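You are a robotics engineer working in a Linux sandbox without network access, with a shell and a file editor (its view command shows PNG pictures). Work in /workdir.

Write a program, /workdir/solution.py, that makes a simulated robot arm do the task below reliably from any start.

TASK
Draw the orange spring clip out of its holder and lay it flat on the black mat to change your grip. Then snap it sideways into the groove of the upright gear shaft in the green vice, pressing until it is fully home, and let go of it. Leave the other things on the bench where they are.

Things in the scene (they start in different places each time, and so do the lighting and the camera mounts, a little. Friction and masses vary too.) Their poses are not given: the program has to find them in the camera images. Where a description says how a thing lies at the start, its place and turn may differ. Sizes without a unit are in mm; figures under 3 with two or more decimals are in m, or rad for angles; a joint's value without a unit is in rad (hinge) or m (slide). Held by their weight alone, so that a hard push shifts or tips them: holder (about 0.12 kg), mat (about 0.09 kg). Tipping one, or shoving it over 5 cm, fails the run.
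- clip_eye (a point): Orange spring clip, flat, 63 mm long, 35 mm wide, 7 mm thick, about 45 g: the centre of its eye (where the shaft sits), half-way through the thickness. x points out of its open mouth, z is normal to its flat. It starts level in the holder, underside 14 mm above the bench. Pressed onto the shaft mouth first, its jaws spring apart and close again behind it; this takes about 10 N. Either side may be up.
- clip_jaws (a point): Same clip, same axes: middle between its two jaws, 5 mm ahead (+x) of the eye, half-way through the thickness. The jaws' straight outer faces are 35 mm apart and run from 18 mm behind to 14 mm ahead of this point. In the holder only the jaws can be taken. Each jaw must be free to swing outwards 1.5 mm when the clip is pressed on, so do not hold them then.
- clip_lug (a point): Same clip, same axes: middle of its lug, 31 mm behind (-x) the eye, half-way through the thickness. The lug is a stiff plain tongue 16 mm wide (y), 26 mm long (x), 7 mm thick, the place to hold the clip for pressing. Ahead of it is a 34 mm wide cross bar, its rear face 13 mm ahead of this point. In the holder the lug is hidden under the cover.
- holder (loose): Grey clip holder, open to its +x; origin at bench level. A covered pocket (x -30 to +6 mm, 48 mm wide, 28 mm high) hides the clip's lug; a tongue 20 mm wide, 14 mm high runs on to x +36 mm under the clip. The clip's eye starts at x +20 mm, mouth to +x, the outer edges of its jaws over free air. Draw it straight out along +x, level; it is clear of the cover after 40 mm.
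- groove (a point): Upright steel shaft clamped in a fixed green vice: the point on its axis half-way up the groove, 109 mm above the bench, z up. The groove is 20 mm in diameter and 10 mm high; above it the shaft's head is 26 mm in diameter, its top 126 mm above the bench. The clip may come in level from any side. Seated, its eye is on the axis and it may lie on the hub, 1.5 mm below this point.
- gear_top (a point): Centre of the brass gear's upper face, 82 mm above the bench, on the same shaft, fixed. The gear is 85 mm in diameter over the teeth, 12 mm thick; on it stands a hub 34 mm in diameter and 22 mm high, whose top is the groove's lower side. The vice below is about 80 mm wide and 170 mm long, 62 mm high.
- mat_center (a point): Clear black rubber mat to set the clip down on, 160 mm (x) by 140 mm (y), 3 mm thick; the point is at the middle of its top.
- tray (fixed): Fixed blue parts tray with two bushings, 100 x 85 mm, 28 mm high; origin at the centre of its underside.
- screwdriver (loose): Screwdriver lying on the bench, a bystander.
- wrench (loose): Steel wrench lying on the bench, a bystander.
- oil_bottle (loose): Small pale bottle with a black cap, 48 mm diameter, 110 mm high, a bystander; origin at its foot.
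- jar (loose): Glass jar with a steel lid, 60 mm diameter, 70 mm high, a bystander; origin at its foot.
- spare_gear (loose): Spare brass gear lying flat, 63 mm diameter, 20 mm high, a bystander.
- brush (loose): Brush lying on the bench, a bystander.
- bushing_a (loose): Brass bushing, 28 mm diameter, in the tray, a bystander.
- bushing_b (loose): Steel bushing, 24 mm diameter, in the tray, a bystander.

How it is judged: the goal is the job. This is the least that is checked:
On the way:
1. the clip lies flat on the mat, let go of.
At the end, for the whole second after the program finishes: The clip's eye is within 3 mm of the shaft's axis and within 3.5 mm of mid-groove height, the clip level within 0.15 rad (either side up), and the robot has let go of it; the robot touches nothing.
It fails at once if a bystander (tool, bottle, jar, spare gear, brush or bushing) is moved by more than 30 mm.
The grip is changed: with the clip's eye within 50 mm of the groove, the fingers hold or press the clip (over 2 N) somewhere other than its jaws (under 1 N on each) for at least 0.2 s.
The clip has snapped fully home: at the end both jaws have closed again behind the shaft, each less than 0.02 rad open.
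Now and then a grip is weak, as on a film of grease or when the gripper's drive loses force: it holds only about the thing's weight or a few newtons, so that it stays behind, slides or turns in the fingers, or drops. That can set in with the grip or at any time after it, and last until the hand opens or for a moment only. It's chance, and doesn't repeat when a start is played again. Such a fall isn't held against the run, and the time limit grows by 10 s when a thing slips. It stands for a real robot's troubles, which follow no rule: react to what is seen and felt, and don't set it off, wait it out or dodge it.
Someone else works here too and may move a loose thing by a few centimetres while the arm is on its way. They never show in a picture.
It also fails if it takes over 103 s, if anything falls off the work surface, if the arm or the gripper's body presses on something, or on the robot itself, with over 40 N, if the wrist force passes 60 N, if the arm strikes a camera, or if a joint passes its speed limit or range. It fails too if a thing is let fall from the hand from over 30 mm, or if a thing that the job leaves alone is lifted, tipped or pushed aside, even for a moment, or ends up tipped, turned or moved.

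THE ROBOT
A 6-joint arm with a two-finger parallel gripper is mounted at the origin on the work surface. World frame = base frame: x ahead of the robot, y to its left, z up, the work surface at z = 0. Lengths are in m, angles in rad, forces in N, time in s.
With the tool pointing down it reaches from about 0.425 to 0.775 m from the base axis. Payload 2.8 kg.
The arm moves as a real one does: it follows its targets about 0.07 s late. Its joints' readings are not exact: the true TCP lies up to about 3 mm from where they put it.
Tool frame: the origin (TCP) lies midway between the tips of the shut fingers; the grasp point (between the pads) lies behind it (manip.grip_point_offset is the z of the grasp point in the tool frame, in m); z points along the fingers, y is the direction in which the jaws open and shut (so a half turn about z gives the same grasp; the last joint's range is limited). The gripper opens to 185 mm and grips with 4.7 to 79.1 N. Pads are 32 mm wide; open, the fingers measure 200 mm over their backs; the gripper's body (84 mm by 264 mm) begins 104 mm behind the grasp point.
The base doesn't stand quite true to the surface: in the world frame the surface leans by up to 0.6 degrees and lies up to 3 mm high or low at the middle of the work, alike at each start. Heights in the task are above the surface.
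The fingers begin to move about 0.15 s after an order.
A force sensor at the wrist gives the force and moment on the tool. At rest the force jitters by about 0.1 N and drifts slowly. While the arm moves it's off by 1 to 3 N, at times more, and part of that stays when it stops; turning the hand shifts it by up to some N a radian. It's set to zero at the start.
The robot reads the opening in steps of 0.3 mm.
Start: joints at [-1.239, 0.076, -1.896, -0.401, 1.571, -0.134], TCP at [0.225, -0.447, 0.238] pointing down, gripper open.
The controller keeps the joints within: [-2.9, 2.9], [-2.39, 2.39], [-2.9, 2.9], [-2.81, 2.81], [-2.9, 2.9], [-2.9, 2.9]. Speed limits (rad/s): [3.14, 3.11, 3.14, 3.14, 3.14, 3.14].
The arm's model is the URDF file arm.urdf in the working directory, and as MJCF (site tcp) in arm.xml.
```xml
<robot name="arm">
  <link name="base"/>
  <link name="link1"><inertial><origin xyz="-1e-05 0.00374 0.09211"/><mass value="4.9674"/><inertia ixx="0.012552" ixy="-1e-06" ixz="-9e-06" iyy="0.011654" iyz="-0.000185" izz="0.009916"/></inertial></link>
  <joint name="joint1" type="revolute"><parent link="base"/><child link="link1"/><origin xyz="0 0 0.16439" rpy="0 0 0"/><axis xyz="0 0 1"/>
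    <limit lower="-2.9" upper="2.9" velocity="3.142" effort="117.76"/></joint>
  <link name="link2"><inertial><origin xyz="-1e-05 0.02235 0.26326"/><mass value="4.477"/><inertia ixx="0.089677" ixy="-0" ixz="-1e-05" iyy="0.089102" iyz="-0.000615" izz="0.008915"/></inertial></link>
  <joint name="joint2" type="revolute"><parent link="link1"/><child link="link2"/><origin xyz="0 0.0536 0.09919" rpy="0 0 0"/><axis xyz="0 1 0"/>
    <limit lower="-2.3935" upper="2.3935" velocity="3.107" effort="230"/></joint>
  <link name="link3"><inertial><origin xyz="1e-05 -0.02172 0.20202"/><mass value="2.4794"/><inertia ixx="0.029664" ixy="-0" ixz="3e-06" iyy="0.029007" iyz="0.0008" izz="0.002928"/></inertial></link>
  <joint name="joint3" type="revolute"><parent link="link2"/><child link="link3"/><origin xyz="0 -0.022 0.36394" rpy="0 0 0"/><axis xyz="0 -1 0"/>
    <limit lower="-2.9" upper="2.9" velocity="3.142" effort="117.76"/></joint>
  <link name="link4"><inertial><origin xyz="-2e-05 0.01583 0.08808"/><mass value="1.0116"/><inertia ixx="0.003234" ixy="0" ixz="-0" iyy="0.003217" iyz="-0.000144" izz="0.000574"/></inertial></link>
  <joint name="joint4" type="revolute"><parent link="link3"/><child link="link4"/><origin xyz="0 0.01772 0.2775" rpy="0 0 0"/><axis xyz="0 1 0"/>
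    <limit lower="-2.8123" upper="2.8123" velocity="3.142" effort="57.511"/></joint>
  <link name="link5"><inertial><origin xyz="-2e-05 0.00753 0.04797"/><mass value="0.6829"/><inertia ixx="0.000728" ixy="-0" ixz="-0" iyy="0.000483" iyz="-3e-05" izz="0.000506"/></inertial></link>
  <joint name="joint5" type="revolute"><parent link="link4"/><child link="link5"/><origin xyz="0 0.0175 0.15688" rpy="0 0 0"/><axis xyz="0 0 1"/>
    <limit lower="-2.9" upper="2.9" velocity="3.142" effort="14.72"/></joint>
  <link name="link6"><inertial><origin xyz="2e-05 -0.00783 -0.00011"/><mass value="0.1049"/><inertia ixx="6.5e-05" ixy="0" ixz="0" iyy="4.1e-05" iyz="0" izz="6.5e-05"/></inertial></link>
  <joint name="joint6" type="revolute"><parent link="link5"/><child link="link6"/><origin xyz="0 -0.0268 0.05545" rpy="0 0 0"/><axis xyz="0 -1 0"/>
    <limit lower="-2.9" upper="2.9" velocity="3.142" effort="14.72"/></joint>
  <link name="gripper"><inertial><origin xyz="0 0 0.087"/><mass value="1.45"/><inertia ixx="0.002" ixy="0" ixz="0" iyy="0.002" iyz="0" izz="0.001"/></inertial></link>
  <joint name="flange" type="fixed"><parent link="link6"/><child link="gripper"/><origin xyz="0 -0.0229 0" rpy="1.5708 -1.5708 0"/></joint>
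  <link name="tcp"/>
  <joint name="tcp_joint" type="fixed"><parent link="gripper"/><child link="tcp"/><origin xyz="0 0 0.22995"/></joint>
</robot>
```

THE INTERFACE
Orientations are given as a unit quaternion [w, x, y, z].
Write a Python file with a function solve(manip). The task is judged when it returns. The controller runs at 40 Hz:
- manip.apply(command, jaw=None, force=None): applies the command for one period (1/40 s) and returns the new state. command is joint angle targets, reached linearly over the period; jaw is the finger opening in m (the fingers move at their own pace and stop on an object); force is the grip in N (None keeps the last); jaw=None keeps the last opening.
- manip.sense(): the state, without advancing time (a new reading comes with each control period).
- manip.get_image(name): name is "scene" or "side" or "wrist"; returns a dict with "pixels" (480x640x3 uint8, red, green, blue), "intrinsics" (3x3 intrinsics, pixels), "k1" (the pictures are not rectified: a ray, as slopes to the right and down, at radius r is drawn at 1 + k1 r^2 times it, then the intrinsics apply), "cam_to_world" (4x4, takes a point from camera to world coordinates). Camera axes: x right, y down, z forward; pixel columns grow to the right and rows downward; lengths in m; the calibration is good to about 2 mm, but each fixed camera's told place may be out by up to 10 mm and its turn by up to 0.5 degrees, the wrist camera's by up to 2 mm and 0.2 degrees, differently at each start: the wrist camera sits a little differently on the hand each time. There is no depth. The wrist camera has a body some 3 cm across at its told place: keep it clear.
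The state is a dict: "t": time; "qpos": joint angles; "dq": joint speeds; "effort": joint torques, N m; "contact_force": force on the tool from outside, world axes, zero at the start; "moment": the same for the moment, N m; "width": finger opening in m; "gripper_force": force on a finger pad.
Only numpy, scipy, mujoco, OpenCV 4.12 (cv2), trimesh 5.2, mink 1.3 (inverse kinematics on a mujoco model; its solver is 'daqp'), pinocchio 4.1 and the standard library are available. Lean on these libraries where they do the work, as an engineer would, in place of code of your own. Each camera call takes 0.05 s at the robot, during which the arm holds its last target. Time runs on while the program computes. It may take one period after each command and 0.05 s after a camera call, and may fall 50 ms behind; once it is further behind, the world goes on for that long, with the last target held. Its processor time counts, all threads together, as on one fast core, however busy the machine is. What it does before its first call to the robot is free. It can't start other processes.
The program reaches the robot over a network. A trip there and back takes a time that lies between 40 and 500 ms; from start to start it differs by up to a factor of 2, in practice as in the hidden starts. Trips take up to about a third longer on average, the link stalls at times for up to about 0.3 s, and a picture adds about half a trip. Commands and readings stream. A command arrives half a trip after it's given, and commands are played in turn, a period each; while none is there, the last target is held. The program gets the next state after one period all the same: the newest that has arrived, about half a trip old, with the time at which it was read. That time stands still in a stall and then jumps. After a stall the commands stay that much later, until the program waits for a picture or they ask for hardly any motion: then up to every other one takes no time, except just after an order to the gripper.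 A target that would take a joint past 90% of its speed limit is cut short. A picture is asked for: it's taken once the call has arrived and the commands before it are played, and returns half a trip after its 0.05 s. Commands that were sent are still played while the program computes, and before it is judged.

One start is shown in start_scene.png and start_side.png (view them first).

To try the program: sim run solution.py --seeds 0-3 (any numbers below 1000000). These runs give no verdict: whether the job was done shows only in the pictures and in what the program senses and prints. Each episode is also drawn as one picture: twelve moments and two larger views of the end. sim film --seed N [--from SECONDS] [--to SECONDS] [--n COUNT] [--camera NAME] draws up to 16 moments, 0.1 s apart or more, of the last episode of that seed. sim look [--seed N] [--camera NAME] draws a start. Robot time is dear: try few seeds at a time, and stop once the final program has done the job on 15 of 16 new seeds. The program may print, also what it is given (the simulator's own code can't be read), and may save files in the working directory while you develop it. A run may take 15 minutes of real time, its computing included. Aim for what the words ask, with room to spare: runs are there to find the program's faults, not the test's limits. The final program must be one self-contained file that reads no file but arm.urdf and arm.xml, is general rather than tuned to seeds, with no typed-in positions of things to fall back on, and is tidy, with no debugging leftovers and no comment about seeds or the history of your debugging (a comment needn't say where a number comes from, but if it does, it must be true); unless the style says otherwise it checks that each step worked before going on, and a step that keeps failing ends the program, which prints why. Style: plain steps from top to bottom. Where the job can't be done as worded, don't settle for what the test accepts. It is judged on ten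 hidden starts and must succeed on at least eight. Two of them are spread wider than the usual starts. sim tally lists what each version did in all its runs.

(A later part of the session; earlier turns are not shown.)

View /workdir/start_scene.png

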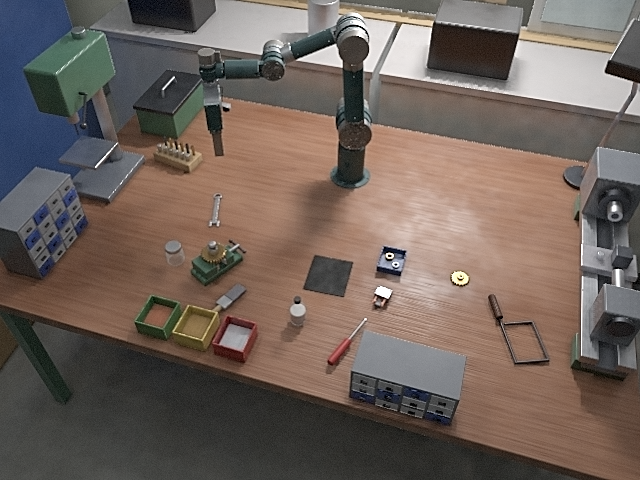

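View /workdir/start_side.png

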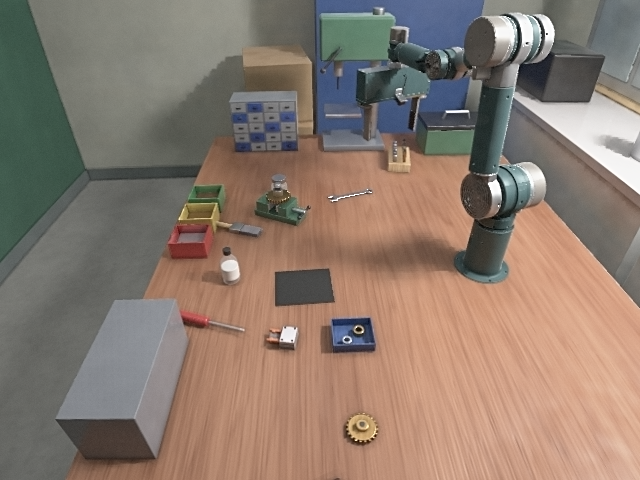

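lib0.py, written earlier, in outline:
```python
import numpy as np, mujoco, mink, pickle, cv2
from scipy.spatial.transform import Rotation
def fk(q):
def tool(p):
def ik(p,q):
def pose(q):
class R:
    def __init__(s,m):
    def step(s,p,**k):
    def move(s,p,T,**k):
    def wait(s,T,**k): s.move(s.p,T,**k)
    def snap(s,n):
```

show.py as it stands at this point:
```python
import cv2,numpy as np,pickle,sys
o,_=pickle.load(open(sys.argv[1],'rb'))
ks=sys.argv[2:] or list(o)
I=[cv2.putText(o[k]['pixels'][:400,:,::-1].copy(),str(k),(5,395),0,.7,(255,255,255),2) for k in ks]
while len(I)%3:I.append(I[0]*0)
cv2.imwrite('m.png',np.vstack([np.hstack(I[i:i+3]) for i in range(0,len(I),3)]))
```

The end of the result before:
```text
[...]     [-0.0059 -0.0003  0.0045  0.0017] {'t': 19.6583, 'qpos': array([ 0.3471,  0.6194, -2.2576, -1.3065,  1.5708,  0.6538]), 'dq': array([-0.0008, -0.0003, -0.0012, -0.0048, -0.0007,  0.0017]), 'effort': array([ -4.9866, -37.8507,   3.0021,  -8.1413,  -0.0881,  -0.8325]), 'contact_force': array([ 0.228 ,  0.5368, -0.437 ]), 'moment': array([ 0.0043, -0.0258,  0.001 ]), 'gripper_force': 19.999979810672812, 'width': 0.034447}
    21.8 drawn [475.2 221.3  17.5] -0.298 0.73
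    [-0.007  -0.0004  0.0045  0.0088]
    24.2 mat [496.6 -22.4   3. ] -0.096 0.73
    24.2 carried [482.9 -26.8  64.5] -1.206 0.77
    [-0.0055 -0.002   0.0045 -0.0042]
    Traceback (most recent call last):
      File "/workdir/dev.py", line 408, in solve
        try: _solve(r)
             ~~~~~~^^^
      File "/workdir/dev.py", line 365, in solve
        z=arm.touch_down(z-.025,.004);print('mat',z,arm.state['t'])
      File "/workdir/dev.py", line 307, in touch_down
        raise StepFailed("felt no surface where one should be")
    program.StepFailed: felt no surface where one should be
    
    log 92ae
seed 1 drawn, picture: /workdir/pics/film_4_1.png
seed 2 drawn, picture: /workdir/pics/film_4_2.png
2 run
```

```bash
cd /workdir; cat >> show.py <<'E'
E
cat > lg.py <<'E'
import pickle,sys,numpy as np
from lib0 import pose
im,L=pickle.load(open(f'd/{sys.argv[1]}.pkl','rb'));a,b=map(float,sys.argv[2:4]);n=int(sys.argv[4]) if len(sys.argv)>4 else 4
np.set_printoptions(precision=2,suppress=True,linewidth=170)
for q,k,s in [l for l in L if a<=l[2]['t']<=b][::n]:
    print('%.2f'%s['t'],pose(q)[:3]*1000,pose(s['qpos'])[:3]*1000,s['contact_force'],s['moment'],'%.1f %.1f'%(s['width']*1000,s['gripper_force']),k)
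E
python lg.py 3dc2 8.5 15 5; python lg.py 3dc2 22.5 28 6;  python show.py d/3dc2.pkl
```

View /workdir/m.png

```text
8.50 [459.42   1.07  49.28] [458.98   0.82  69.53] [0.85 1.54 0.13] [ 0.02 -0.01  0.03] 47.9 0.0 {}
8.64 [459.42   1.07  38.11] [460.17   0.94  70.39] [0.33 1.64 0.68] [ 0.02 -0.01  0.03] 47.4 0.0 {}
8.75 [459.42   1.07  34.  ] [462.47   0.71  65.78] [1.63 1.44 1.99] [ 0.03 -0.05  0.03] 32.1 0.0 {}
8.88 [459.42   1.07  34.  ] [458.72   1.24  50.45] [ 0.02  0.94 -2.33] [0.03 0.03 0.03] 17.4 0.0 {}
9.02 [459.42   1.07  34.  ] [461.82   0.8   47.95] [0.81 0.91 1.41] [ 0.01 -0.05  0.02] 16.1 0.0 {}
9.11 [459.42   1.07  34.  ] [461.13   0.89  38.99] [ 0.63  0.91 -0.58] [ 0.01 -0.03  0.02] 16.1 0.0 {}
9.27 [459.42   1.07  34.  ] [459.04   1.2   33.6 ] [0.7  1.67 0.13] [ 0.02 -0.02  0.03] 16.1 0.0 {}
9.39 [459.42   1.07  34.  ] [459.1    1.19  33.64] [0.68 1.71 0.1 ] [ 0.02 -0.02  0.03] 16.1 0.0 {}
9.52 [459.42   1.07  33.69] [459.08   1.2   33.63] [0.7  1.7  0.16] [ 0.03 -0.02  0.03] 16.1 0.0 {}
9.62 [459.42   1.07  33.38] [459.09   1.2   33.64] [0.71 1.75 0.19] [ 0.02 -0.02  0.03] 16.1 0.0 {}
9.77 [459.42   1.07  33.06] [459.1    1.19  33.63] [0.79 1.67 0.22] [ 0.03 -0.02  0.03] 16.1 0.0 {}
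9.88 [459.42   1.07  32.75] [459.1    1.2   33.64] [0.72 1.68 0.19] [ 0.02 -0.02  0.03] 16.1 0.0 {}
10.02 [459.42   1.07  32.64] [459.59   1.12  34.02] [ 0.69  1.7  -0.09] [ 0.02 -0.01  0.03] 16.1 0.0 {}
10.14 [459.42   1.07  32.64] [460.01   1.06  34.34] [0.93 1.28 0.28] [ 0.02 -0.02  0.03] 16.1 0.0 {}
10.27 [459.42   1.07  32.64] [460.19   1.04  34.17] [1.05 1.31 0.4 ] [ 0.03 -0.01  0.03] 16.1 0.0 {}
10.38 [459.42   1.07  32.58] [459.97   1.07  33.42] [0.96 1.43 0.11] [ 0.02 -0.02  0.03] 16.1 0.0 {}
10.51 [459.42   1.07  32.27] [459.78   1.1   33.01] [1.04 1.45 0.21] [ 0.02 -0.02  0.03] 16.1 0.0 {}
10.62 [459.42   1.07  31.96] [459.74   1.1   32.91] [1.03 1.62 0.14] [ 0.03 -0.02  0.03] 16.1 0.0 {}
10.77 [459.42   1.07  31.83] [459.7    1.12  32.82] [0.86 1.52 0.2 ] [ 0.02 -0.02  0.03] 16.1 0.0 {}
10.88 [459.42   1.07  31.74] [459.82   1.09  32.65] [0.99 1.49 0.24] [ 0.02 -0.01  0.03] 16.1 0.0 {}
11.01 [459.42   1.07  31.43] [459.89   1.08  32.3 ] [0.82 1.52 0.11] [ 0.02 -0.02  0.04] 16.1 0.0 {}
11.13 [459.42   1.07  31.11] [459.67   1.11  31.97] [0.91 1.68 0.03] [ 0.02 -0.02  0.03] 16.1 0.0 {}
11.26 [459.42   1.07  30.8 ] [459.41   1.16  31.75] [0.95 1.51 0.18] [ 0.02 -0.01  0.02] 16.1 0.0 {}
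11.38 [459.42   1.07  30.64] [459.49   1.13  31.61] [1.03 1.43 0.24] [ 0.02 -0.02  0.03] 16.1 0.0 {}
11.52 [459.42   1.07  30.36] [459.43   1.15  31.23] [1.02 1.24 0.14] [ 0.02 -0.02  0.03] 16.1 0.0 {}
11.64 [459.42   1.07  30.05] [459.42   1.15  30.9 ] [0.94 1.3  0.11] [ 0.02 -0.02  0.02] 16.1 0.0 {}
11.76 [459.42   1.07  29.74] [459.39   1.16  30.66] [0.99 1.38 0.1 ] [ 0.02 -0.01  0.02] 16.1 0.0 {}
11.89 [459.42   1.07  29.55] [459.46   1.15  30.5 ] [0.9  1.45 0.21] [ 0.02 -0.02  0.02] 16.1 0.0 {}
12.02 [459.42   1.07  29.27] [459.44   1.14  30.16] [1.16 1.18 0.01] [ 0.02 -0.01  0.03] 16.1 0.0 {}
12.14 [459.42   1.07  28.95] [459.42   1.15  29.82] [0.86 1.42 0.01] [ 0.03 -0.02  0.03] 16.1 0.0 {}
12.27 [459.42   1.07  28.64] [459.41   1.15  29.59] [ 0.85  1.42 -0.01] [ 0.02 -0.01  0.02] 16.1 0.0 {}
12.38 [459.42   1.07  28.43] [459.44   1.14  29.39] [0.78 1.19 0.1 ] [ 0.02 -0.02  0.02] 16.1 0.0 {}
12.52 [459.42   1.07  28.15] [459.42   1.15  29.02] [0.59 1.44 0.6 ] [ 0.03 -0.02  0.03] 16.1 0.0 {}
12.64 [459.42   1.07  27.84] [459.42   1.15  28.7 ] [0.7  1.45 0.44] [ 0.02 -0.01  0.02] 16.1 0.0 {}
12.77 [459.42   1.07  27.53] [459.41   1.15  28.48] [0.55 1.35 0.54] [ 0.01 -0.03  0.03] 16.1 0.0 {}
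12.89 [459.42   1.07  27.36] [459.44   1.15  28.3 ] [0.78 1.46 0.35] [ 0.02 -0.02  0.02] 16.1 0.0 {}
13.02 [459.42   1.07  27.07] [459.44   1.15  27.99] [0.63 1.26 0.39] [ 0.02 -0.02  0.03] 16.1 0.0 {}
13.14 [459.42   1.07  26.82] [459.41   1.15  27.65] [0.69 1.63 0.54] [ 0.02 -0.02  0.03] 16.1 0.0 {}
13.27 [459.42   1.07  26.51] [459.39   1.15  27.38] [0.79 1.65 0.3 ] [ 0.02 -0.02  0.03] 16.1 0.0 {}
13.39 [459.42   1.07  26.22] [459.44   1.14  27.16] [0.65 1.58 0.28] [ 0.02 -0.02  0.03] 16.1 0.0 {}
13.51 [459.42   1.07  25.95] [459.42   1.15  26.9 ] [0.66 1.56 0.54] [ 0.02 -0.02  0.03] 16.1 0.0 {}
13.62 [459.42   1.07  25.78] [459.52   1.14  26.78] [-0.27  1.55  2.52] [0.07 0.2  0.04] 16.1 1.1 {}
13.77 [459.42   1.07  27.29] [459.85   1.09  26.74] [-0.84  1.79  6.  ] [0.11 0.35 0.04] 16.1 2.9 {}
13.88 [459.42   1.07  30.66] [460.11   1.05  26.71] [-1.35  1.72  7.99] [0.15 0.46 0.04] 16.1 3.9 {}
14.01 [459.42   1.07  32.25] [460.34   1.02  26.69] [-1.76  1.84  9.39] [0.16 0.53 0.04] 16.1 4.7 {'jaw': 0.048}
14.12 [459.42   1.07  32.25] [460.42   1.01  26.71] [-1.25  1.96  8.25] [0.16 0.42 0.04] 16.1 4.2 {}
14.26 [459.42   1.07  32.25] [458.98   1.2   26.82] [1.32 1.03 1.63] [ 0.02 -0.19  0.01] 16.1 0.5 {}
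14.38 [459.42   1.07  32.25] [457.5    1.43  30.11] [0.34 1.41 0.89] [ 0.02 -0.01  0.02] 16.1 0.0 {}
14.51 [459.42   1.07  32.25] [457.66   1.4   31.31] [ 0.48  1.8  -0.59] [ 0.03 -0.01  0.02] 16.1 0.0 {}
14.63 [459.42   1.07  32.25] [457.73   1.39  31.29] [ 0.63  1.71 -0.35] [ 0.03 -0.    0.03] 31.9 0.0 {}
14.77 [459.42   1.07  32.25] [458.68   1.26  31.76] [ 0.83  1.63 -0.17] [ 0.02 -0.02  0.03] 46.9 0.0 {}
14.89 [459.42   1.07  32.25] [459.02   1.21  31.93] [ 0.76  1.53 -0.15] [ 0.02 -0.01  0.03] 47.9 0.0 {}
22.50 [ 525.4  -141.18   40.04] [ 525.33 -141.1    59.95] [-0.01  0.25 -1.51] [-0.05 -0.03  0.  ] 34.4 20.0 {}
22.66 [ 525.4  -141.18   19.11] [ 525.27 -141.13   59.73] [ 0.28 -0.05 -0.71] [-0.05 -0.05  0.01] 34.4 20.0 {}
22.77 [ 525.4  -141.18    7.01] [ 526.64 -141.68   56.76] [0.5  0.27 0.06] [-0.03 -0.01  0.  ] 34.4 20.0 {}
22.95 [ 525.4  -141.18    5.75] [ 528.48 -142.44   38.74] [1.02 0.56 0.59] [-0.05 -0.05  0.01] 34.4 20.0 {}
23.10 [ 525.4  -141.18    5.75] [ 526.55 -141.66   17.12] [-1.06  0.95 -4.16] [-0.04  0.01  0.01] 34.4 20.0 {}
23.26 [ 525.4  -141.18    5.75] [ 528.92 -143.16    8.99] [-14.37   2.23  33.65] [0.58 3.94 0.07] 34.4 20.0 {}
23.41 [ 525.4  -141.18    5.75] [ 529.24 -143.42    8.76] [-13.83   2.56  29.64] [0.71 3.63 0.08] 34.4 20.0 {}
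23.55 [ 525.4  -141.18    5.75] [ 529.25 -143.42    8.76] [-13.76   2.66  29.66] [0.72 3.64 0.08] 34.4 20.0 {}
23.71 [ 525.4  -141.18    5.75] [ 529.24 -143.43    8.76] [-13.74   2.63  29.56] [0.72 3.65 0.07] 34.4 20.0 {}
23.86 [ 525.4  -141.18    5.75] [ 529.24 -143.43    8.77] [-13.9    2.69  29.61] [0.72 3.64 0.08] 34.4 20.0 {}
24.00 [ 525.4  -141.18    5.75] [ 529.24 -143.42    8.76] [-13.8    2.74  29.62] [0.71 3.65 0.08] 34.4 20.0 {}
24.15 [ 525.4  -141.18    5.75] [ 529.24 -143.42    8.76] [-13.75   2.61  29.52] [0.72 3.64 0.08] 34.4 20.0 {}
24.31 [ 525.4  -141.18    5.75] [ 529.24 -143.43    8.76] [-13.78   2.64  29.55] [0.72 3.64 0.08] 34.4 20.0 {}
24.45 [ 525.4  -141.18    5.75] [ 529.25 -143.43    8.77] [-13.82   2.65  29.62] [0.72 3.65 0.08] 34.4 20.0 {}
24.61 [ 525.4  -141.18    5.75] [ 529.24 -143.42    8.76] [-13.71   2.6   29.66] [0.72 3.65 0.09] 34.4 20.0 {}
24.73 [ 525.4  -141.18    5.75] [ 529.24 -143.43    8.76] [-13.76   2.66  29.63] [0.71 3.64 0.09] 34.4 20.0 {}
24.91 [ 525.4  -141.18    5.75] [ 529.24 -143.43    8.75] [-13.77   2.6   29.51] [0.71 3.65 0.08] 34.4 20.0 {}
25.05 [ 525.4  -141.18    5.75] [ 529.24 -143.44    8.76] [-13.8    2.6   29.53] [0.72 3.65 0.08] 34.4 20.0 {}
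25.19 [ 525.4  -141.18    5.75] [ 529.25 -143.43    8.76] [-13.69   2.54  29.52] [0.71 3.64 0.08] 34.4 20.0 {}
25.36 [ 525.4  -141.18    5.75] [ 529.24 -143.43    8.77] [-13.78   2.65  29.53] [0.72 3.65 0.08] 34.4 20.0 {}
25.51 [ 525.4  -141.18    5.75] [ 529.24 -143.42    8.76] [-13.65   2.73  29.55] [0.71 3.65 0.07] 34.4 20.0 {}
25.66 [ 525.4  -141.18    5.75] [ 529.24 -143.43    8.76] [-13.82   2.61  29.57] [0.71 3.64 0.08] 34.4 20.0 {}
25.81 [ 525.4  -141.18    5.75] [ 529.25 -143.43    8.77] [-13.82   2.68  29.6 ] [0.72 3.65 0.08] 34.4 20.0 {}
25.96 [ 525.4  -141.18    5.75] [ 529.25 -143.43    8.77] [-13.79   2.64  29.51] [0.71 3.64 0.08] 34.4 20.0 {}
```

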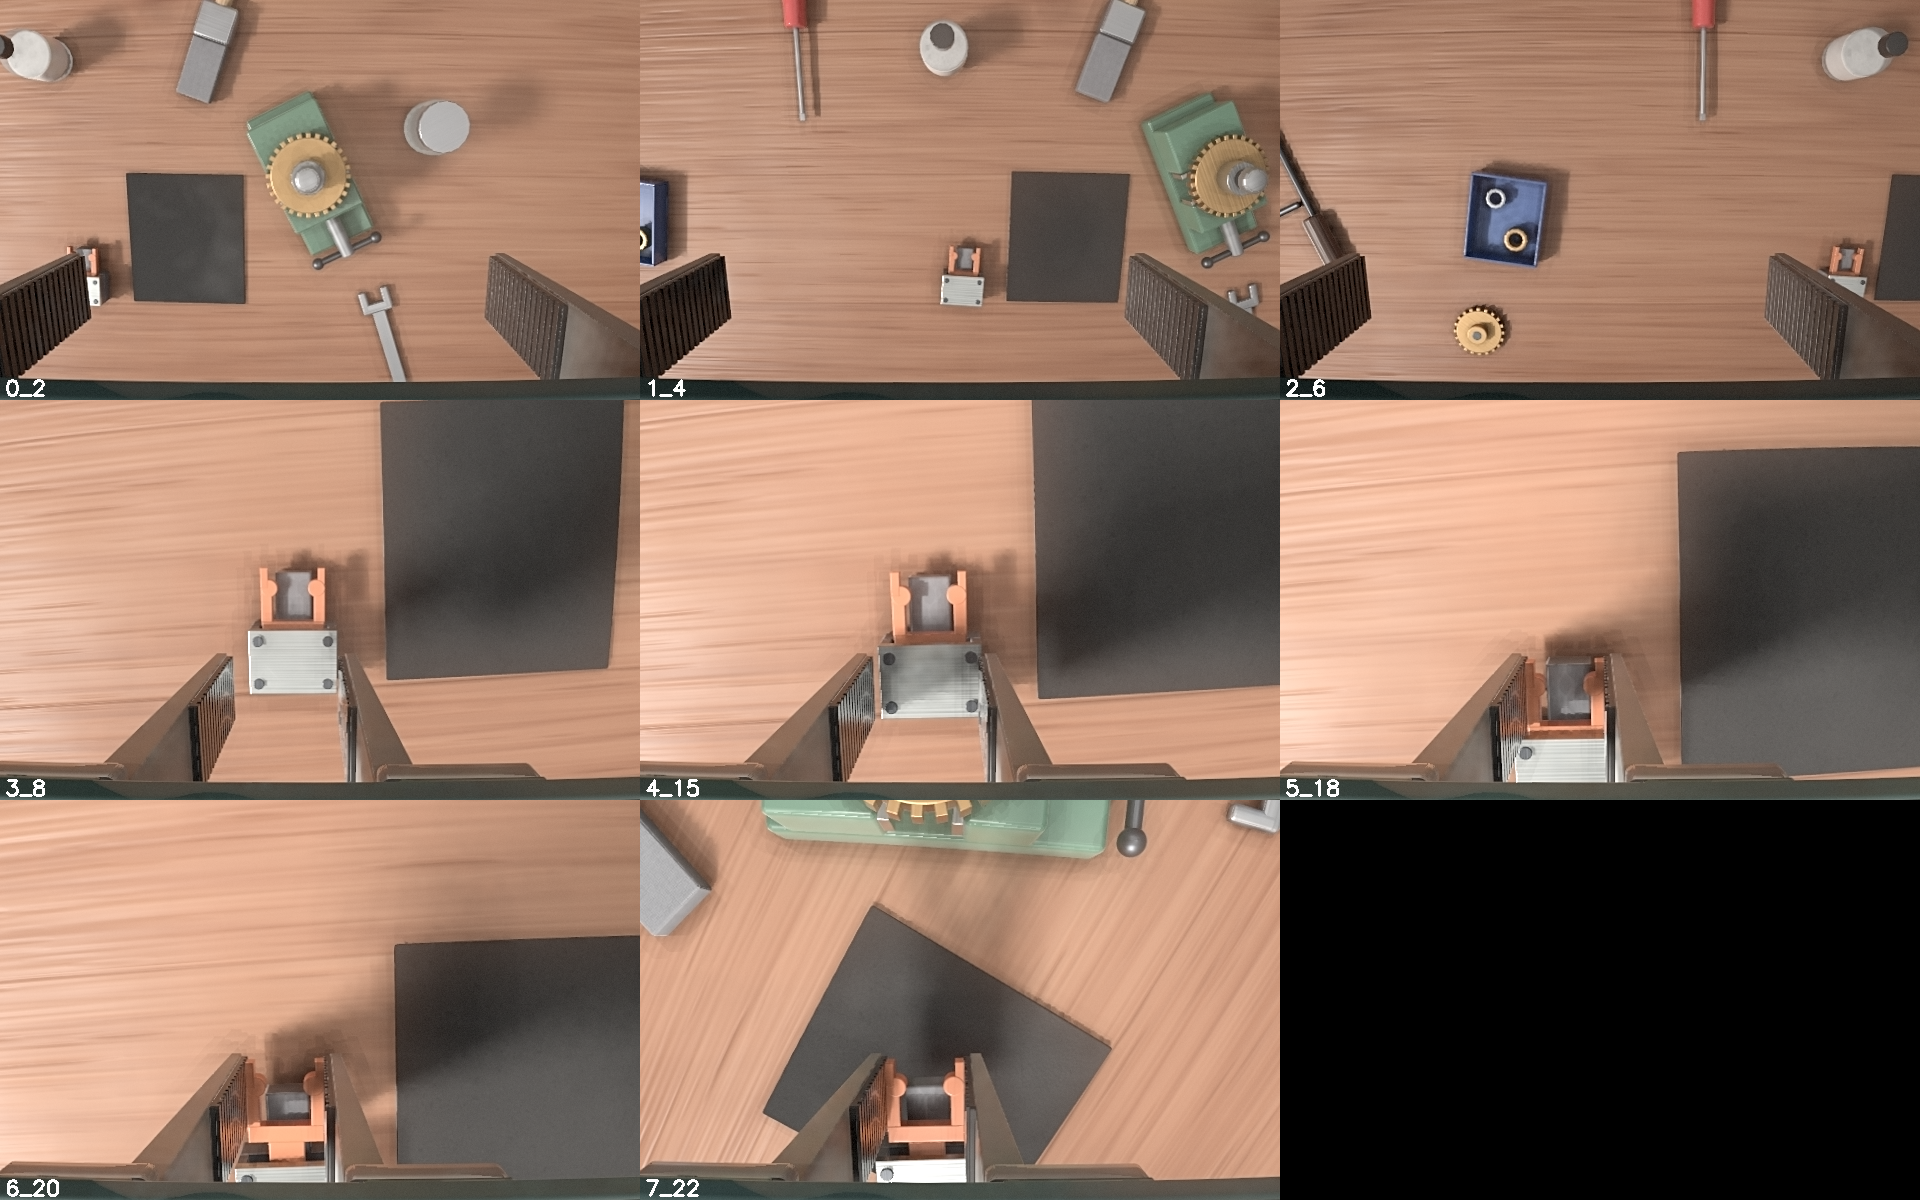

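```bash
cd /workdir; python lg.py 3dc2 15.5 21 3; python lg.py 92ae 17 23 4;  python show.py d/92ae.pkl; sim film --seed 2 --from 17 --to 26 --n 12
```

View /workdir/m.png

View /workdir/pics/film_4_2.png

```text
15.52 [461.25   0.96  32.22] [459.41   1.15  32.26] [ 0.63  1.57 -0.07] [ 0.02 -0.01  0.03] 47.9 0.0 {}
15.62 [469.74   0.46  32.11] [459.45   1.14  32.34] [ 0.57  1.44 -0.17] [ 0.02 -0.01  0.03] 47.9 0.0 {}
15.69 [482.51  -0.3   31.94] [459.46   1.14  32.35] [ 0.66  1.43 -0.23] [ 0.02 -0.01  0.02] 47.9 0.0 {}
15.78 [493.02  -0.92  31.8 ] [459.45   1.14  32.35] [ 0.61  1.46 -0.25] [ 0.03 -0.01  0.02] 47.9 0.0 {}
15.85 [496.82  -1.14  31.75] [459.46   1.14  32.36] [ 0.6   1.49 -0.1 ] [ 0.02 -0.01  0.02] 47.9 0.0 {}
15.93 [496.9   -1.15  31.58] [460.04   1.06  32.45] [ 0.24  1.61 -0.54] [0.02 0.04 0.02] 47.9 0.0 {}
15.98 [496.9   -1.15  29.68] [462.41   0.73  33.13] [-1.25  1.38  0.33] [0.05 0.15 0.02] 47.9 0.0 {}
16.05 [496.9   -1.15  25.4 ] [469.55  -0.31  33.73] [-1.69  1.19 -0.89] [0.04 0.16 0.02] 47.9 0.0 {}
16.15 [496.9   -1.15  19.89] [487.44  -2.44  34.66] [0.95 1.48 0.11] [ 0.01 -0.1   0.02] 47.9 0.0 {}
16.21 [496.9   -1.15  15.01] [496.03  -3.3   35.17] [ 1.85  1.66 -0.32] [ 0.01 -0.2   0.03] 47.9 0.0 {}
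16.28 [496.9   -1.15  12.28] [499.97  -3.54  34.97] [2.01 1.59 0.21] [ 0.   -0.14  0.03] 47.9 0.0 {}
16.37 [496.9   -1.15  11.75] [499.32  -2.97  33.74] [0.26 1.53 0.39] [0.02 0.01 0.03] 47.9 0.0 {}
16.44 [496.9   -1.15  11.75] [499.09  -2.47  31.18] [0.63 1.67 1.01] [ 0.02 -0.02  0.03] 47.9 0.0 {}
16.51 [496.9   -1.15  11.75] [499.14  -2.13  27.03] [0.04 0.96 0.13] [ 0.02 -0.03  0.02] 47.9 0.0 {}
16.58 [496.9   -1.15  11.75] [497.95  -1.7   20.15] [ 0.27  1.46 -0.42] [ 0.02 -0.02  0.03] 47.9 0.0 {}
16.68 [496.9   -1.15  11.75] [496.27  -1.27  12.73] [ 0.47  1.39 -0.42] [ 0.02 -0.01  0.02] 47.9 0.0 {}
16.75 [496.9   -1.15  11.75] [495.73  -1.11  10.13] [ 0.25  1.61 -0.47] [ 0.02 -0.01  0.02] 47.9 0.0 {}
16.82 [496.9   -1.15  11.75] [496.15  -1.09  10.3 ] [ 0.52  1.47 -0.01] [ 0.01 -0.02  0.02] 47.9 0.0 {}
16.88 [496.9   -1.15  11.75] [496.25  -1.06  10.37] [0.64 1.43 0.1 ] [ 0.02 -0.02  0.03] 47.9 0.0 {}
16.98 [496.9   -1.15  11.75] [496.29  -1.04  10.4 ] [0.58 1.43 0.11] [ 0.02 -0.02  0.03] 37.8 0.0 {}
17.03 [496.9   -1.15  11.75] [496.3   -1.03  10.41] [0.67 1.28 0.08] [ 0.01 -0.03  0.03] 34.4 20.0 {}
17.12 [496.9   -1.15  11.75] [496.3   -1.04  10.42] [ 0.44  1.59 -0.43] [ 0.03 -0.01  0.02] 34.4 20.0 {}
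17.18 [496.9   -1.15  11.75] [496.43  -1.06  10.66] [ 0.59  1.69 -0.53] [ 0.02 -0.03  0.03] 34.4 20.0 {}
17.27 [496.9   -1.15  11.75] [496.66  -1.09  11.12] [ 0.46  1.44 -0.4 ] [ 0.02 -0.02  0.02] 34.4 20.0 {}
17.35 [496.9   -1.15  11.75] [496.79  -1.1   11.38] [ 0.62  1.43 -0.78] [ 0.03 -0.02  0.03] 34.4 20.0 {}
17.42 [496.9   -1.15  11.75] [496.87  -1.12  11.53] [ 0.57  1.48 -0.6 ] [ 0.02 -0.01  0.03] 34.4 20.0 {}
18.08 [496.9   -1.15  11.78] [496.73  -1.1   11.67] [ 0.73  1.62 -0.43] [ 0.02 -0.03  0.02] 34.4 20.0 {}
18.14 [496.9   -1.15  12.05] [496.74  -1.1   11.68] [ 0.68  1.6  -0.51] [ 0.02 -0.03  0.03] 34.4 20.0 {}
18.23 [496.9   -1.15  12.31] [496.72  -1.1   11.68] [ 0.65  1.66 -0.43] [ 0.02 -0.03  0.02] 34.4 20.0 {}
18.30 [496.91  -1.15  12.35] [496.73  -1.09  11.68] [ 0.68  1.69 -0.45] [ 0.02 -0.03  0.03] 34.4 20.0 {}
18.38 [497.22  -1.17  12.35] [496.73  -1.1   11.67] [ 0.62  1.79 -0.4 ] [ 0.02 -0.02  0.03] 34.4 20.0 {}
18.46 [498.42  -1.25  12.35] [496.73  -1.1   11.68] [ 0.62  1.56 -0.35] [ 0.02 -0.03  0.03] 34.4 20.0 {}
18.54 [500.78  -1.41  12.35] [496.8   -1.11  11.84] [ 0.42  1.6  -0.3 ] [ 0.03 -0.03  0.03] 34.4 20.0 {}
18.61 [504.34  -1.65  12.35] [497.02  -1.14  12.26] [ 0.71  1.82 -0.49] [ 0.03 -0.02  0.03] 34.4 20.0 {}
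18.69 [508.91  -1.95  12.35] [497.25  -1.17  12.73] [ 1.    1.4  -1.01] [ 0.03 -0.05  0.03] 34.4 20.0 {}
18.75 [514.13  -2.3   12.35] [497.28  -1.17  12.77] [ 0.75  1.48 -1.23] [ 0.03 -0.03  0.03] 34.4 20.0 {}
18.84 [519.59  -2.67  12.35] [497.04  -1.14  12.58] [ 0.94  1.71 -0.54] [ 0.01 -0.09  0.03] 34.4 20.0 {}
18.90 [524.81  -3.02  12.35] [496.81  -1.1   12.17] [-0.04  1.28 -0.69] [0.03 0.05 0.03] 34.4 20.0 {}
18.98 [529.38  -3.32  12.35] [500.05  -1.41  13.11] [-0.68  1.94 -1.54] [0.02 0.04 0.03] 34.4 20.0 {}
19.07 [532.94  -3.56  12.35] [505.57  -1.78  13.82] [-0.08  0.95 -2.  ] [ 0.02 -0.05  0.02] 34.4 20.0 {}
19.14 [535.3   -3.72  12.35] [510.88  -2.13  13.61] [ 0.25  0.52 -2.13] [ 0.03 -0.05  0.03] 34.4 20.0 {}
19.21 [536.5   -3.8   12.35] [515.73  -2.43  13.21] [ 0.26  1.   -1.53] [ 0.02 -0.06  0.02] 34.4 20.0 {}
19.29 [536.81  -3.82  12.35] [521.84  -2.85  12.9 ] [ 1.69  1.44 -2.4 ] [ 0.03 -0.09  0.03] 34.4 20.0 {}
19.36 [536.82  -3.82  12.35] [525.66  -3.09  12.75] [ 0.65  1.39 -1.09] [ 0.02 -0.01  0.03] 34.4 20.0 {}
19.43 [536.82  -3.82  12.35] [529.31  -3.32  12.59] [ 1.33  1.29 -0.39] [ 0.02 -0.03  0.02] 34.4 20.0 {}
20.07 [536.82  -3.82  12.96] [536.94  -3.83  12.38] [ 0.33  1.39 -0.54] [ 0.02 -0.02  0.03] 34.4 20.0 {}
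20.17 [536.82  -3.82  19.34] [536.94  -3.82  12.38] [ 0.32  1.49 -0.6 ] [ 0.02 -0.03  0.02] 34.4 20.0 {}
20.24 [536.82  -3.82  32.37] [536.93  -3.82  12.37] [ 0.34  1.39 -0.58] [ 0.02 -0.03  0.03] 34.4 20.0 {}
20.32 [536.82  -3.82  46.56] [536.94  -3.83  12.38] [ 0.32  1.48 -0.54] [ 0.03 -0.03  0.02] 34.4 20.0 {}
20.39 [536.82  -3.82  55.48] [536.93  -3.82  12.37] [ 0.43  1.44 -0.42] [ 0.02 -0.02  0.03] 34.4 20.0 {}
20.44 [536.82  -3.82  57.35] [536.93  -3.82  12.38] [ 0.47  1.51 -0.38] [ 0.02 -0.03  0.02] 34.4 20.0 {}
20.54 [536.78  -4.3   57.36] [534.74  -3.53  11.76] [ 1.37  1.69 -1.6 ] [ 0.02 -0.09  0.03] 34.4 20.0 {}
20.62 [536.53  -7.23  57.41] [532.2   -3.2   17.21] [-0.57  0.74 -5.73] [ 0.05 -0.07  0.03] 34.4 20.0 {}
20.68 [535.97 -13.98  57.54] [532.37  -3.21  29.4 ] [-0.57  1.01 -2.01] [ 0.03 -0.06  0.02] 34.4 20.0 {}
20.77 [535.06 -24.91  57.76] [535.19  -3.58  47.28] [ 0.7   1.27 -0.36] [ 0.01 -0.09  0.02] 34.4 20.0 {}
20.84 [533.84 -39.57  58.04] [537.52  -3.89  57.04] [1.36 1.06 1.43] [ 0.02 -0.12  0.02] 34.4 20.0 {}
20.92 [532.4  -56.95  58.37] [537.27  -3.86  58.01] [-0.18  0.92 -3.42] [ 0.02 -0.01  0.04] 34.4 20.0 {}
20.99 [530.84 -75.64  58.73] [537.01  -3.9   57.83] [ 0.84  2.87 -1.89] [ 0.16 -0.09  0.03] 34.4 20.0 {}
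17.01 [440.22 232.84  32.48] [408.23 243.48  32.93] [-0.09  0.51  0.12] [ 0.   -0.01  0.  ] 47.9 0.0 {}
17.13 [443.92 231.62  32.43] [408.23 243.48  32.94] [-0.03  0.44  0.07] [ 0.   -0.01 -0.  ] 47.9 0.0 {}
17.23 [443.92 231.62  31.27] [408.27 243.51  32.96] [-0.14  0.58  0.16] [ 0.01  0.   -0.  ] 47.9 0.0 {}
17.34 [443.92 231.62  26.08] [411.94 243.18  33.78] [-2.09  2.48 -0.06] [ 0.07  0.19 -0.01] 47.9 0.0 {}
17.43 [443.92 231.62  18.78] [425.48 239.8   35.02] [-0.42  0.79 -0.95] [ 0.03  0.02 -0.  ] 47.9 0.0 {}
17.52 [443.92 231.62  13.58] [438.97 236.06  35.61] [ 2.7  -0.22 -0.08] [-0.08 -0.25 -0.01] 47.9 0.0 {}
17.62 [443.92 231.62  12.43] [444.61 233.31  34.65] [ 0.88 -0.43  0.54] [-0.03 -0.08 -0.01] 47.9 0.0 {}
17.73 [443.92 231.62  12.43] [444.08 232.42  32.41] [-0.6  -0.23 -0.25] [-0.01  0.03 -0.01] 47.9 0.0 {}
17.82 [443.92 231.62  12.43] [445.18 232.81  29.35] [0.38 0.39 1.05] [ 0.01 -0.01 -0.  ] 47.9 0.0 {}
17.93 [443.92 231.62  12.43] [445.63 232.87  21.24] [-0.45  0.13  0.17] [ 0.03 -0.03  0.  ] 47.9 0.0 {}
18.03 [443.92 231.62  12.43] [443.57 231.78  12.76] [-0.38 -0.67 -0.07] [ 0.  0. -0.] 47.9 0.0 {}
18.13 [443.92 231.62  12.43] [443.21 231.46  10.9 ] [-0.12  0.45  0.06] [-0.01  0.01  0.01] 47.9 0.0 {}
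18.23 [443.92 231.62  12.43] [443.53 231.51  11.14] [0.27 0.4  0.4 ] [ 0.01 -0.02 -0.  ] 47.7 0.0 {}
18.32 [443.92 231.62  12.43] [443.59 231.51  11.17] [0.33 0.47 0.34] [ 0.01 -0.01 -0.  ] 37.8 0.0 {}
18.44 [443.92 231.62  12.43] [443.58 231.5   11.17] [0.5  0.7  0.46] [ 0.03 -0.06 -0.01] 34.4 20.0 {}
18.54 [443.92 231.62  12.43] [443.36 231.42  11.36] [ 0.07  0.6  -0.47] [-0.   -0.02  0.01] 34.4 20.0 {}
18.62 [443.92 231.62  12.43] [443.49 231.47  11.73] [ 0.14  0.45 -0.27] [ 0.01 -0.02 -0.01] 34.4 20.0 {}
18.74 [443.92 231.62  12.43] [443.66 231.53  12.08] [ 0.28  0.66 -0.33] [ 0.01 -0.02  0.  ] 34.4 20.0 {}
19.68 [443.92 231.62  12.43] [443.95 231.64  12.48] [ 0.05  0.49 -0.42] [ 0.01 -0.03 -0.  ] 34.4 20.0 {}
19.79 [443.92 231.62  12.73] [443.95 231.64  12.48] [ 0.05  0.59 -0.43] [ 0.   -0.02 -0.01] 34.4 20.0 {}
19.88 [443.92 231.62  13.02] [443.94 231.63  12.47] [-0.03  0.56 -0.41] [ 0.   -0.02 -0.  ] 34.4 20.0 {}
19.99 [444.06 231.57  13.03] [443.94 231.63  12.47] [ 0.05  0.55 -0.49] [ 0.01 -0.02  0.  ] 34.4 20.0 {}
20.09 [445.46 231.13  13.03] [443.96 231.65  12.48] [ 0.01  0.52 -0.41] [ 0.01 -0.02 -0.  ] 34.4 20.0 {}
20.19 [448.94 230.03  13.03] [443.94 231.64  12.47] [ 0.08  0.55 -0.53] [ 0.01 -0.02 -0.  ] 34.4 20.0 {}
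20.29 [454.41 228.29  13.03] [444.07 231.69  12.76] [-0.07  0.21 -0.72] [ 0.01 -0.01 -0.  ] 34.4 20.0 {}
20.39 [461.2  226.15  13.03] [444.4  231.8   13.45] [ 0.02  0.55 -1.55] [-0.01 -0.02  0.  ] 34.4 20.0 {}
20.50 [468.27 223.91  13.03] [444.47 231.78  13.56] [-0.06  0.7  -1.79] [ 0.01 -0.05 -0.01] 34.4 20.0 {}
20.57 [474.51 221.93  13.03] [444.53 231.33  13.45] [ 0.27  0.63 -1.47] [ 0.05 -0.08 -0.01] 34.4 20.0 {}
20.69 [479.04 220.49  13.03] [445.42 229.82  13.  ] [-0.13  1.   -1.74] [0.01 0.06 0.  ] 34.4 20.0 {}
20.78 [481.44 219.73  13.03] [450.82 228.96  14.27] [-0.16  1.05 -1.44] [ 0.01 -0.03 -0.  ] 34.4 20.0 {}
20.89 [482.05 219.54  13.03] [458.62 227.01  14.35] [-0.18 -0.31 -1.84] [ 0.   -0.05 -0.  ] 34.4 20.0 {}
21.00 [482.05 219.54  13.03] [466.42 224.45  13.7 ] [ 0.31  0.46 -1.41] [-0.01 -0.06 -0.  ] 34.4 20.0 {}
21.77 [482.05 219.54  13.11] [482.2  219.46  13.08] [-0.03  0.4  -0.57] [ 0.01 -0.02 -0.  ] 34.4 20.0 {}
21.90 [482.05 219.54  20.02] [482.21 219.45  13.08] [-0.02  0.35 -0.59] [ 0.01 -0.02  0.  ] 34.4 20.0 {}
21.98 [482.05 219.54  38.  ] [482.2  219.46  13.08] [ 0.04  0.34 -0.51] [ 0.01 -0.02 -0.  ] 34.4 20.0 {}
22.09 [482.05 219.54  54.04] [482.2  219.45  13.08] [ 0.06  0.24 -0.59] [ 0.01 -0.03  0.  ] 34.4 20.0 {}
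22.19 [482.05 219.54  58.03] [482.2  219.45  13.08] [-0.05  0.36 -0.61] [ 0.   -0.02 -0.  ] 34.4 20.0 {}
22.29 [482.08 218.01  58.04] [481.93 219.37  12.86] [0.2  0.33 0.02] [ 0.02 -0.06 -0.  ] 34.4 20.0 {}
22.39 [482.25 208.94  58.11] [478.41 218.27  14.11] [ 0.61 -0.52 -3.94] [-0.02 -0.06  0.01] 34.4 20.0 {}
22.50 [482.62 188.98  58.27] [477.99 218.14  31.73] [-0.36  0.03 -3.56] [-0.02 -0.05  0.01] 34.4 20.0 {}
22.59 [483.19 158.4   58.51] [481.14 219.12  50.69] [ 0.61 -1.35  0.59] [ 0.01 -0.08  0.  ] 34.4 20.0 {}
22.70 [483.9  120.08  58.81] [482.93 219.68  58.86] [0.55 0.55 0.42] [ 0.02 -0.14  0.  ] 34.4 20.0 {}
22.77 [484.67  78.55  59.14] [482.55 219.18  58.41] [-0.64  0.95 -1.35] [ 0.09 -0.03 -0.01] 34.4 20.0 {}
22.87 [485.41  38.96  59.45] [482.68 213.82  57.25] [-0.52  2.27 -2.  ] [ 0.21 -0.07  0.01] 34.4 20.0 {}
22.99 [486.02   6.08  59.71] [481.82 193.61  56.14] [-1.67  1.17 -2.72] [ 0.16 -0.05 -0.  ] 34.4 20.0 {}
picture: /workdir/pics/part_0_2.png
```

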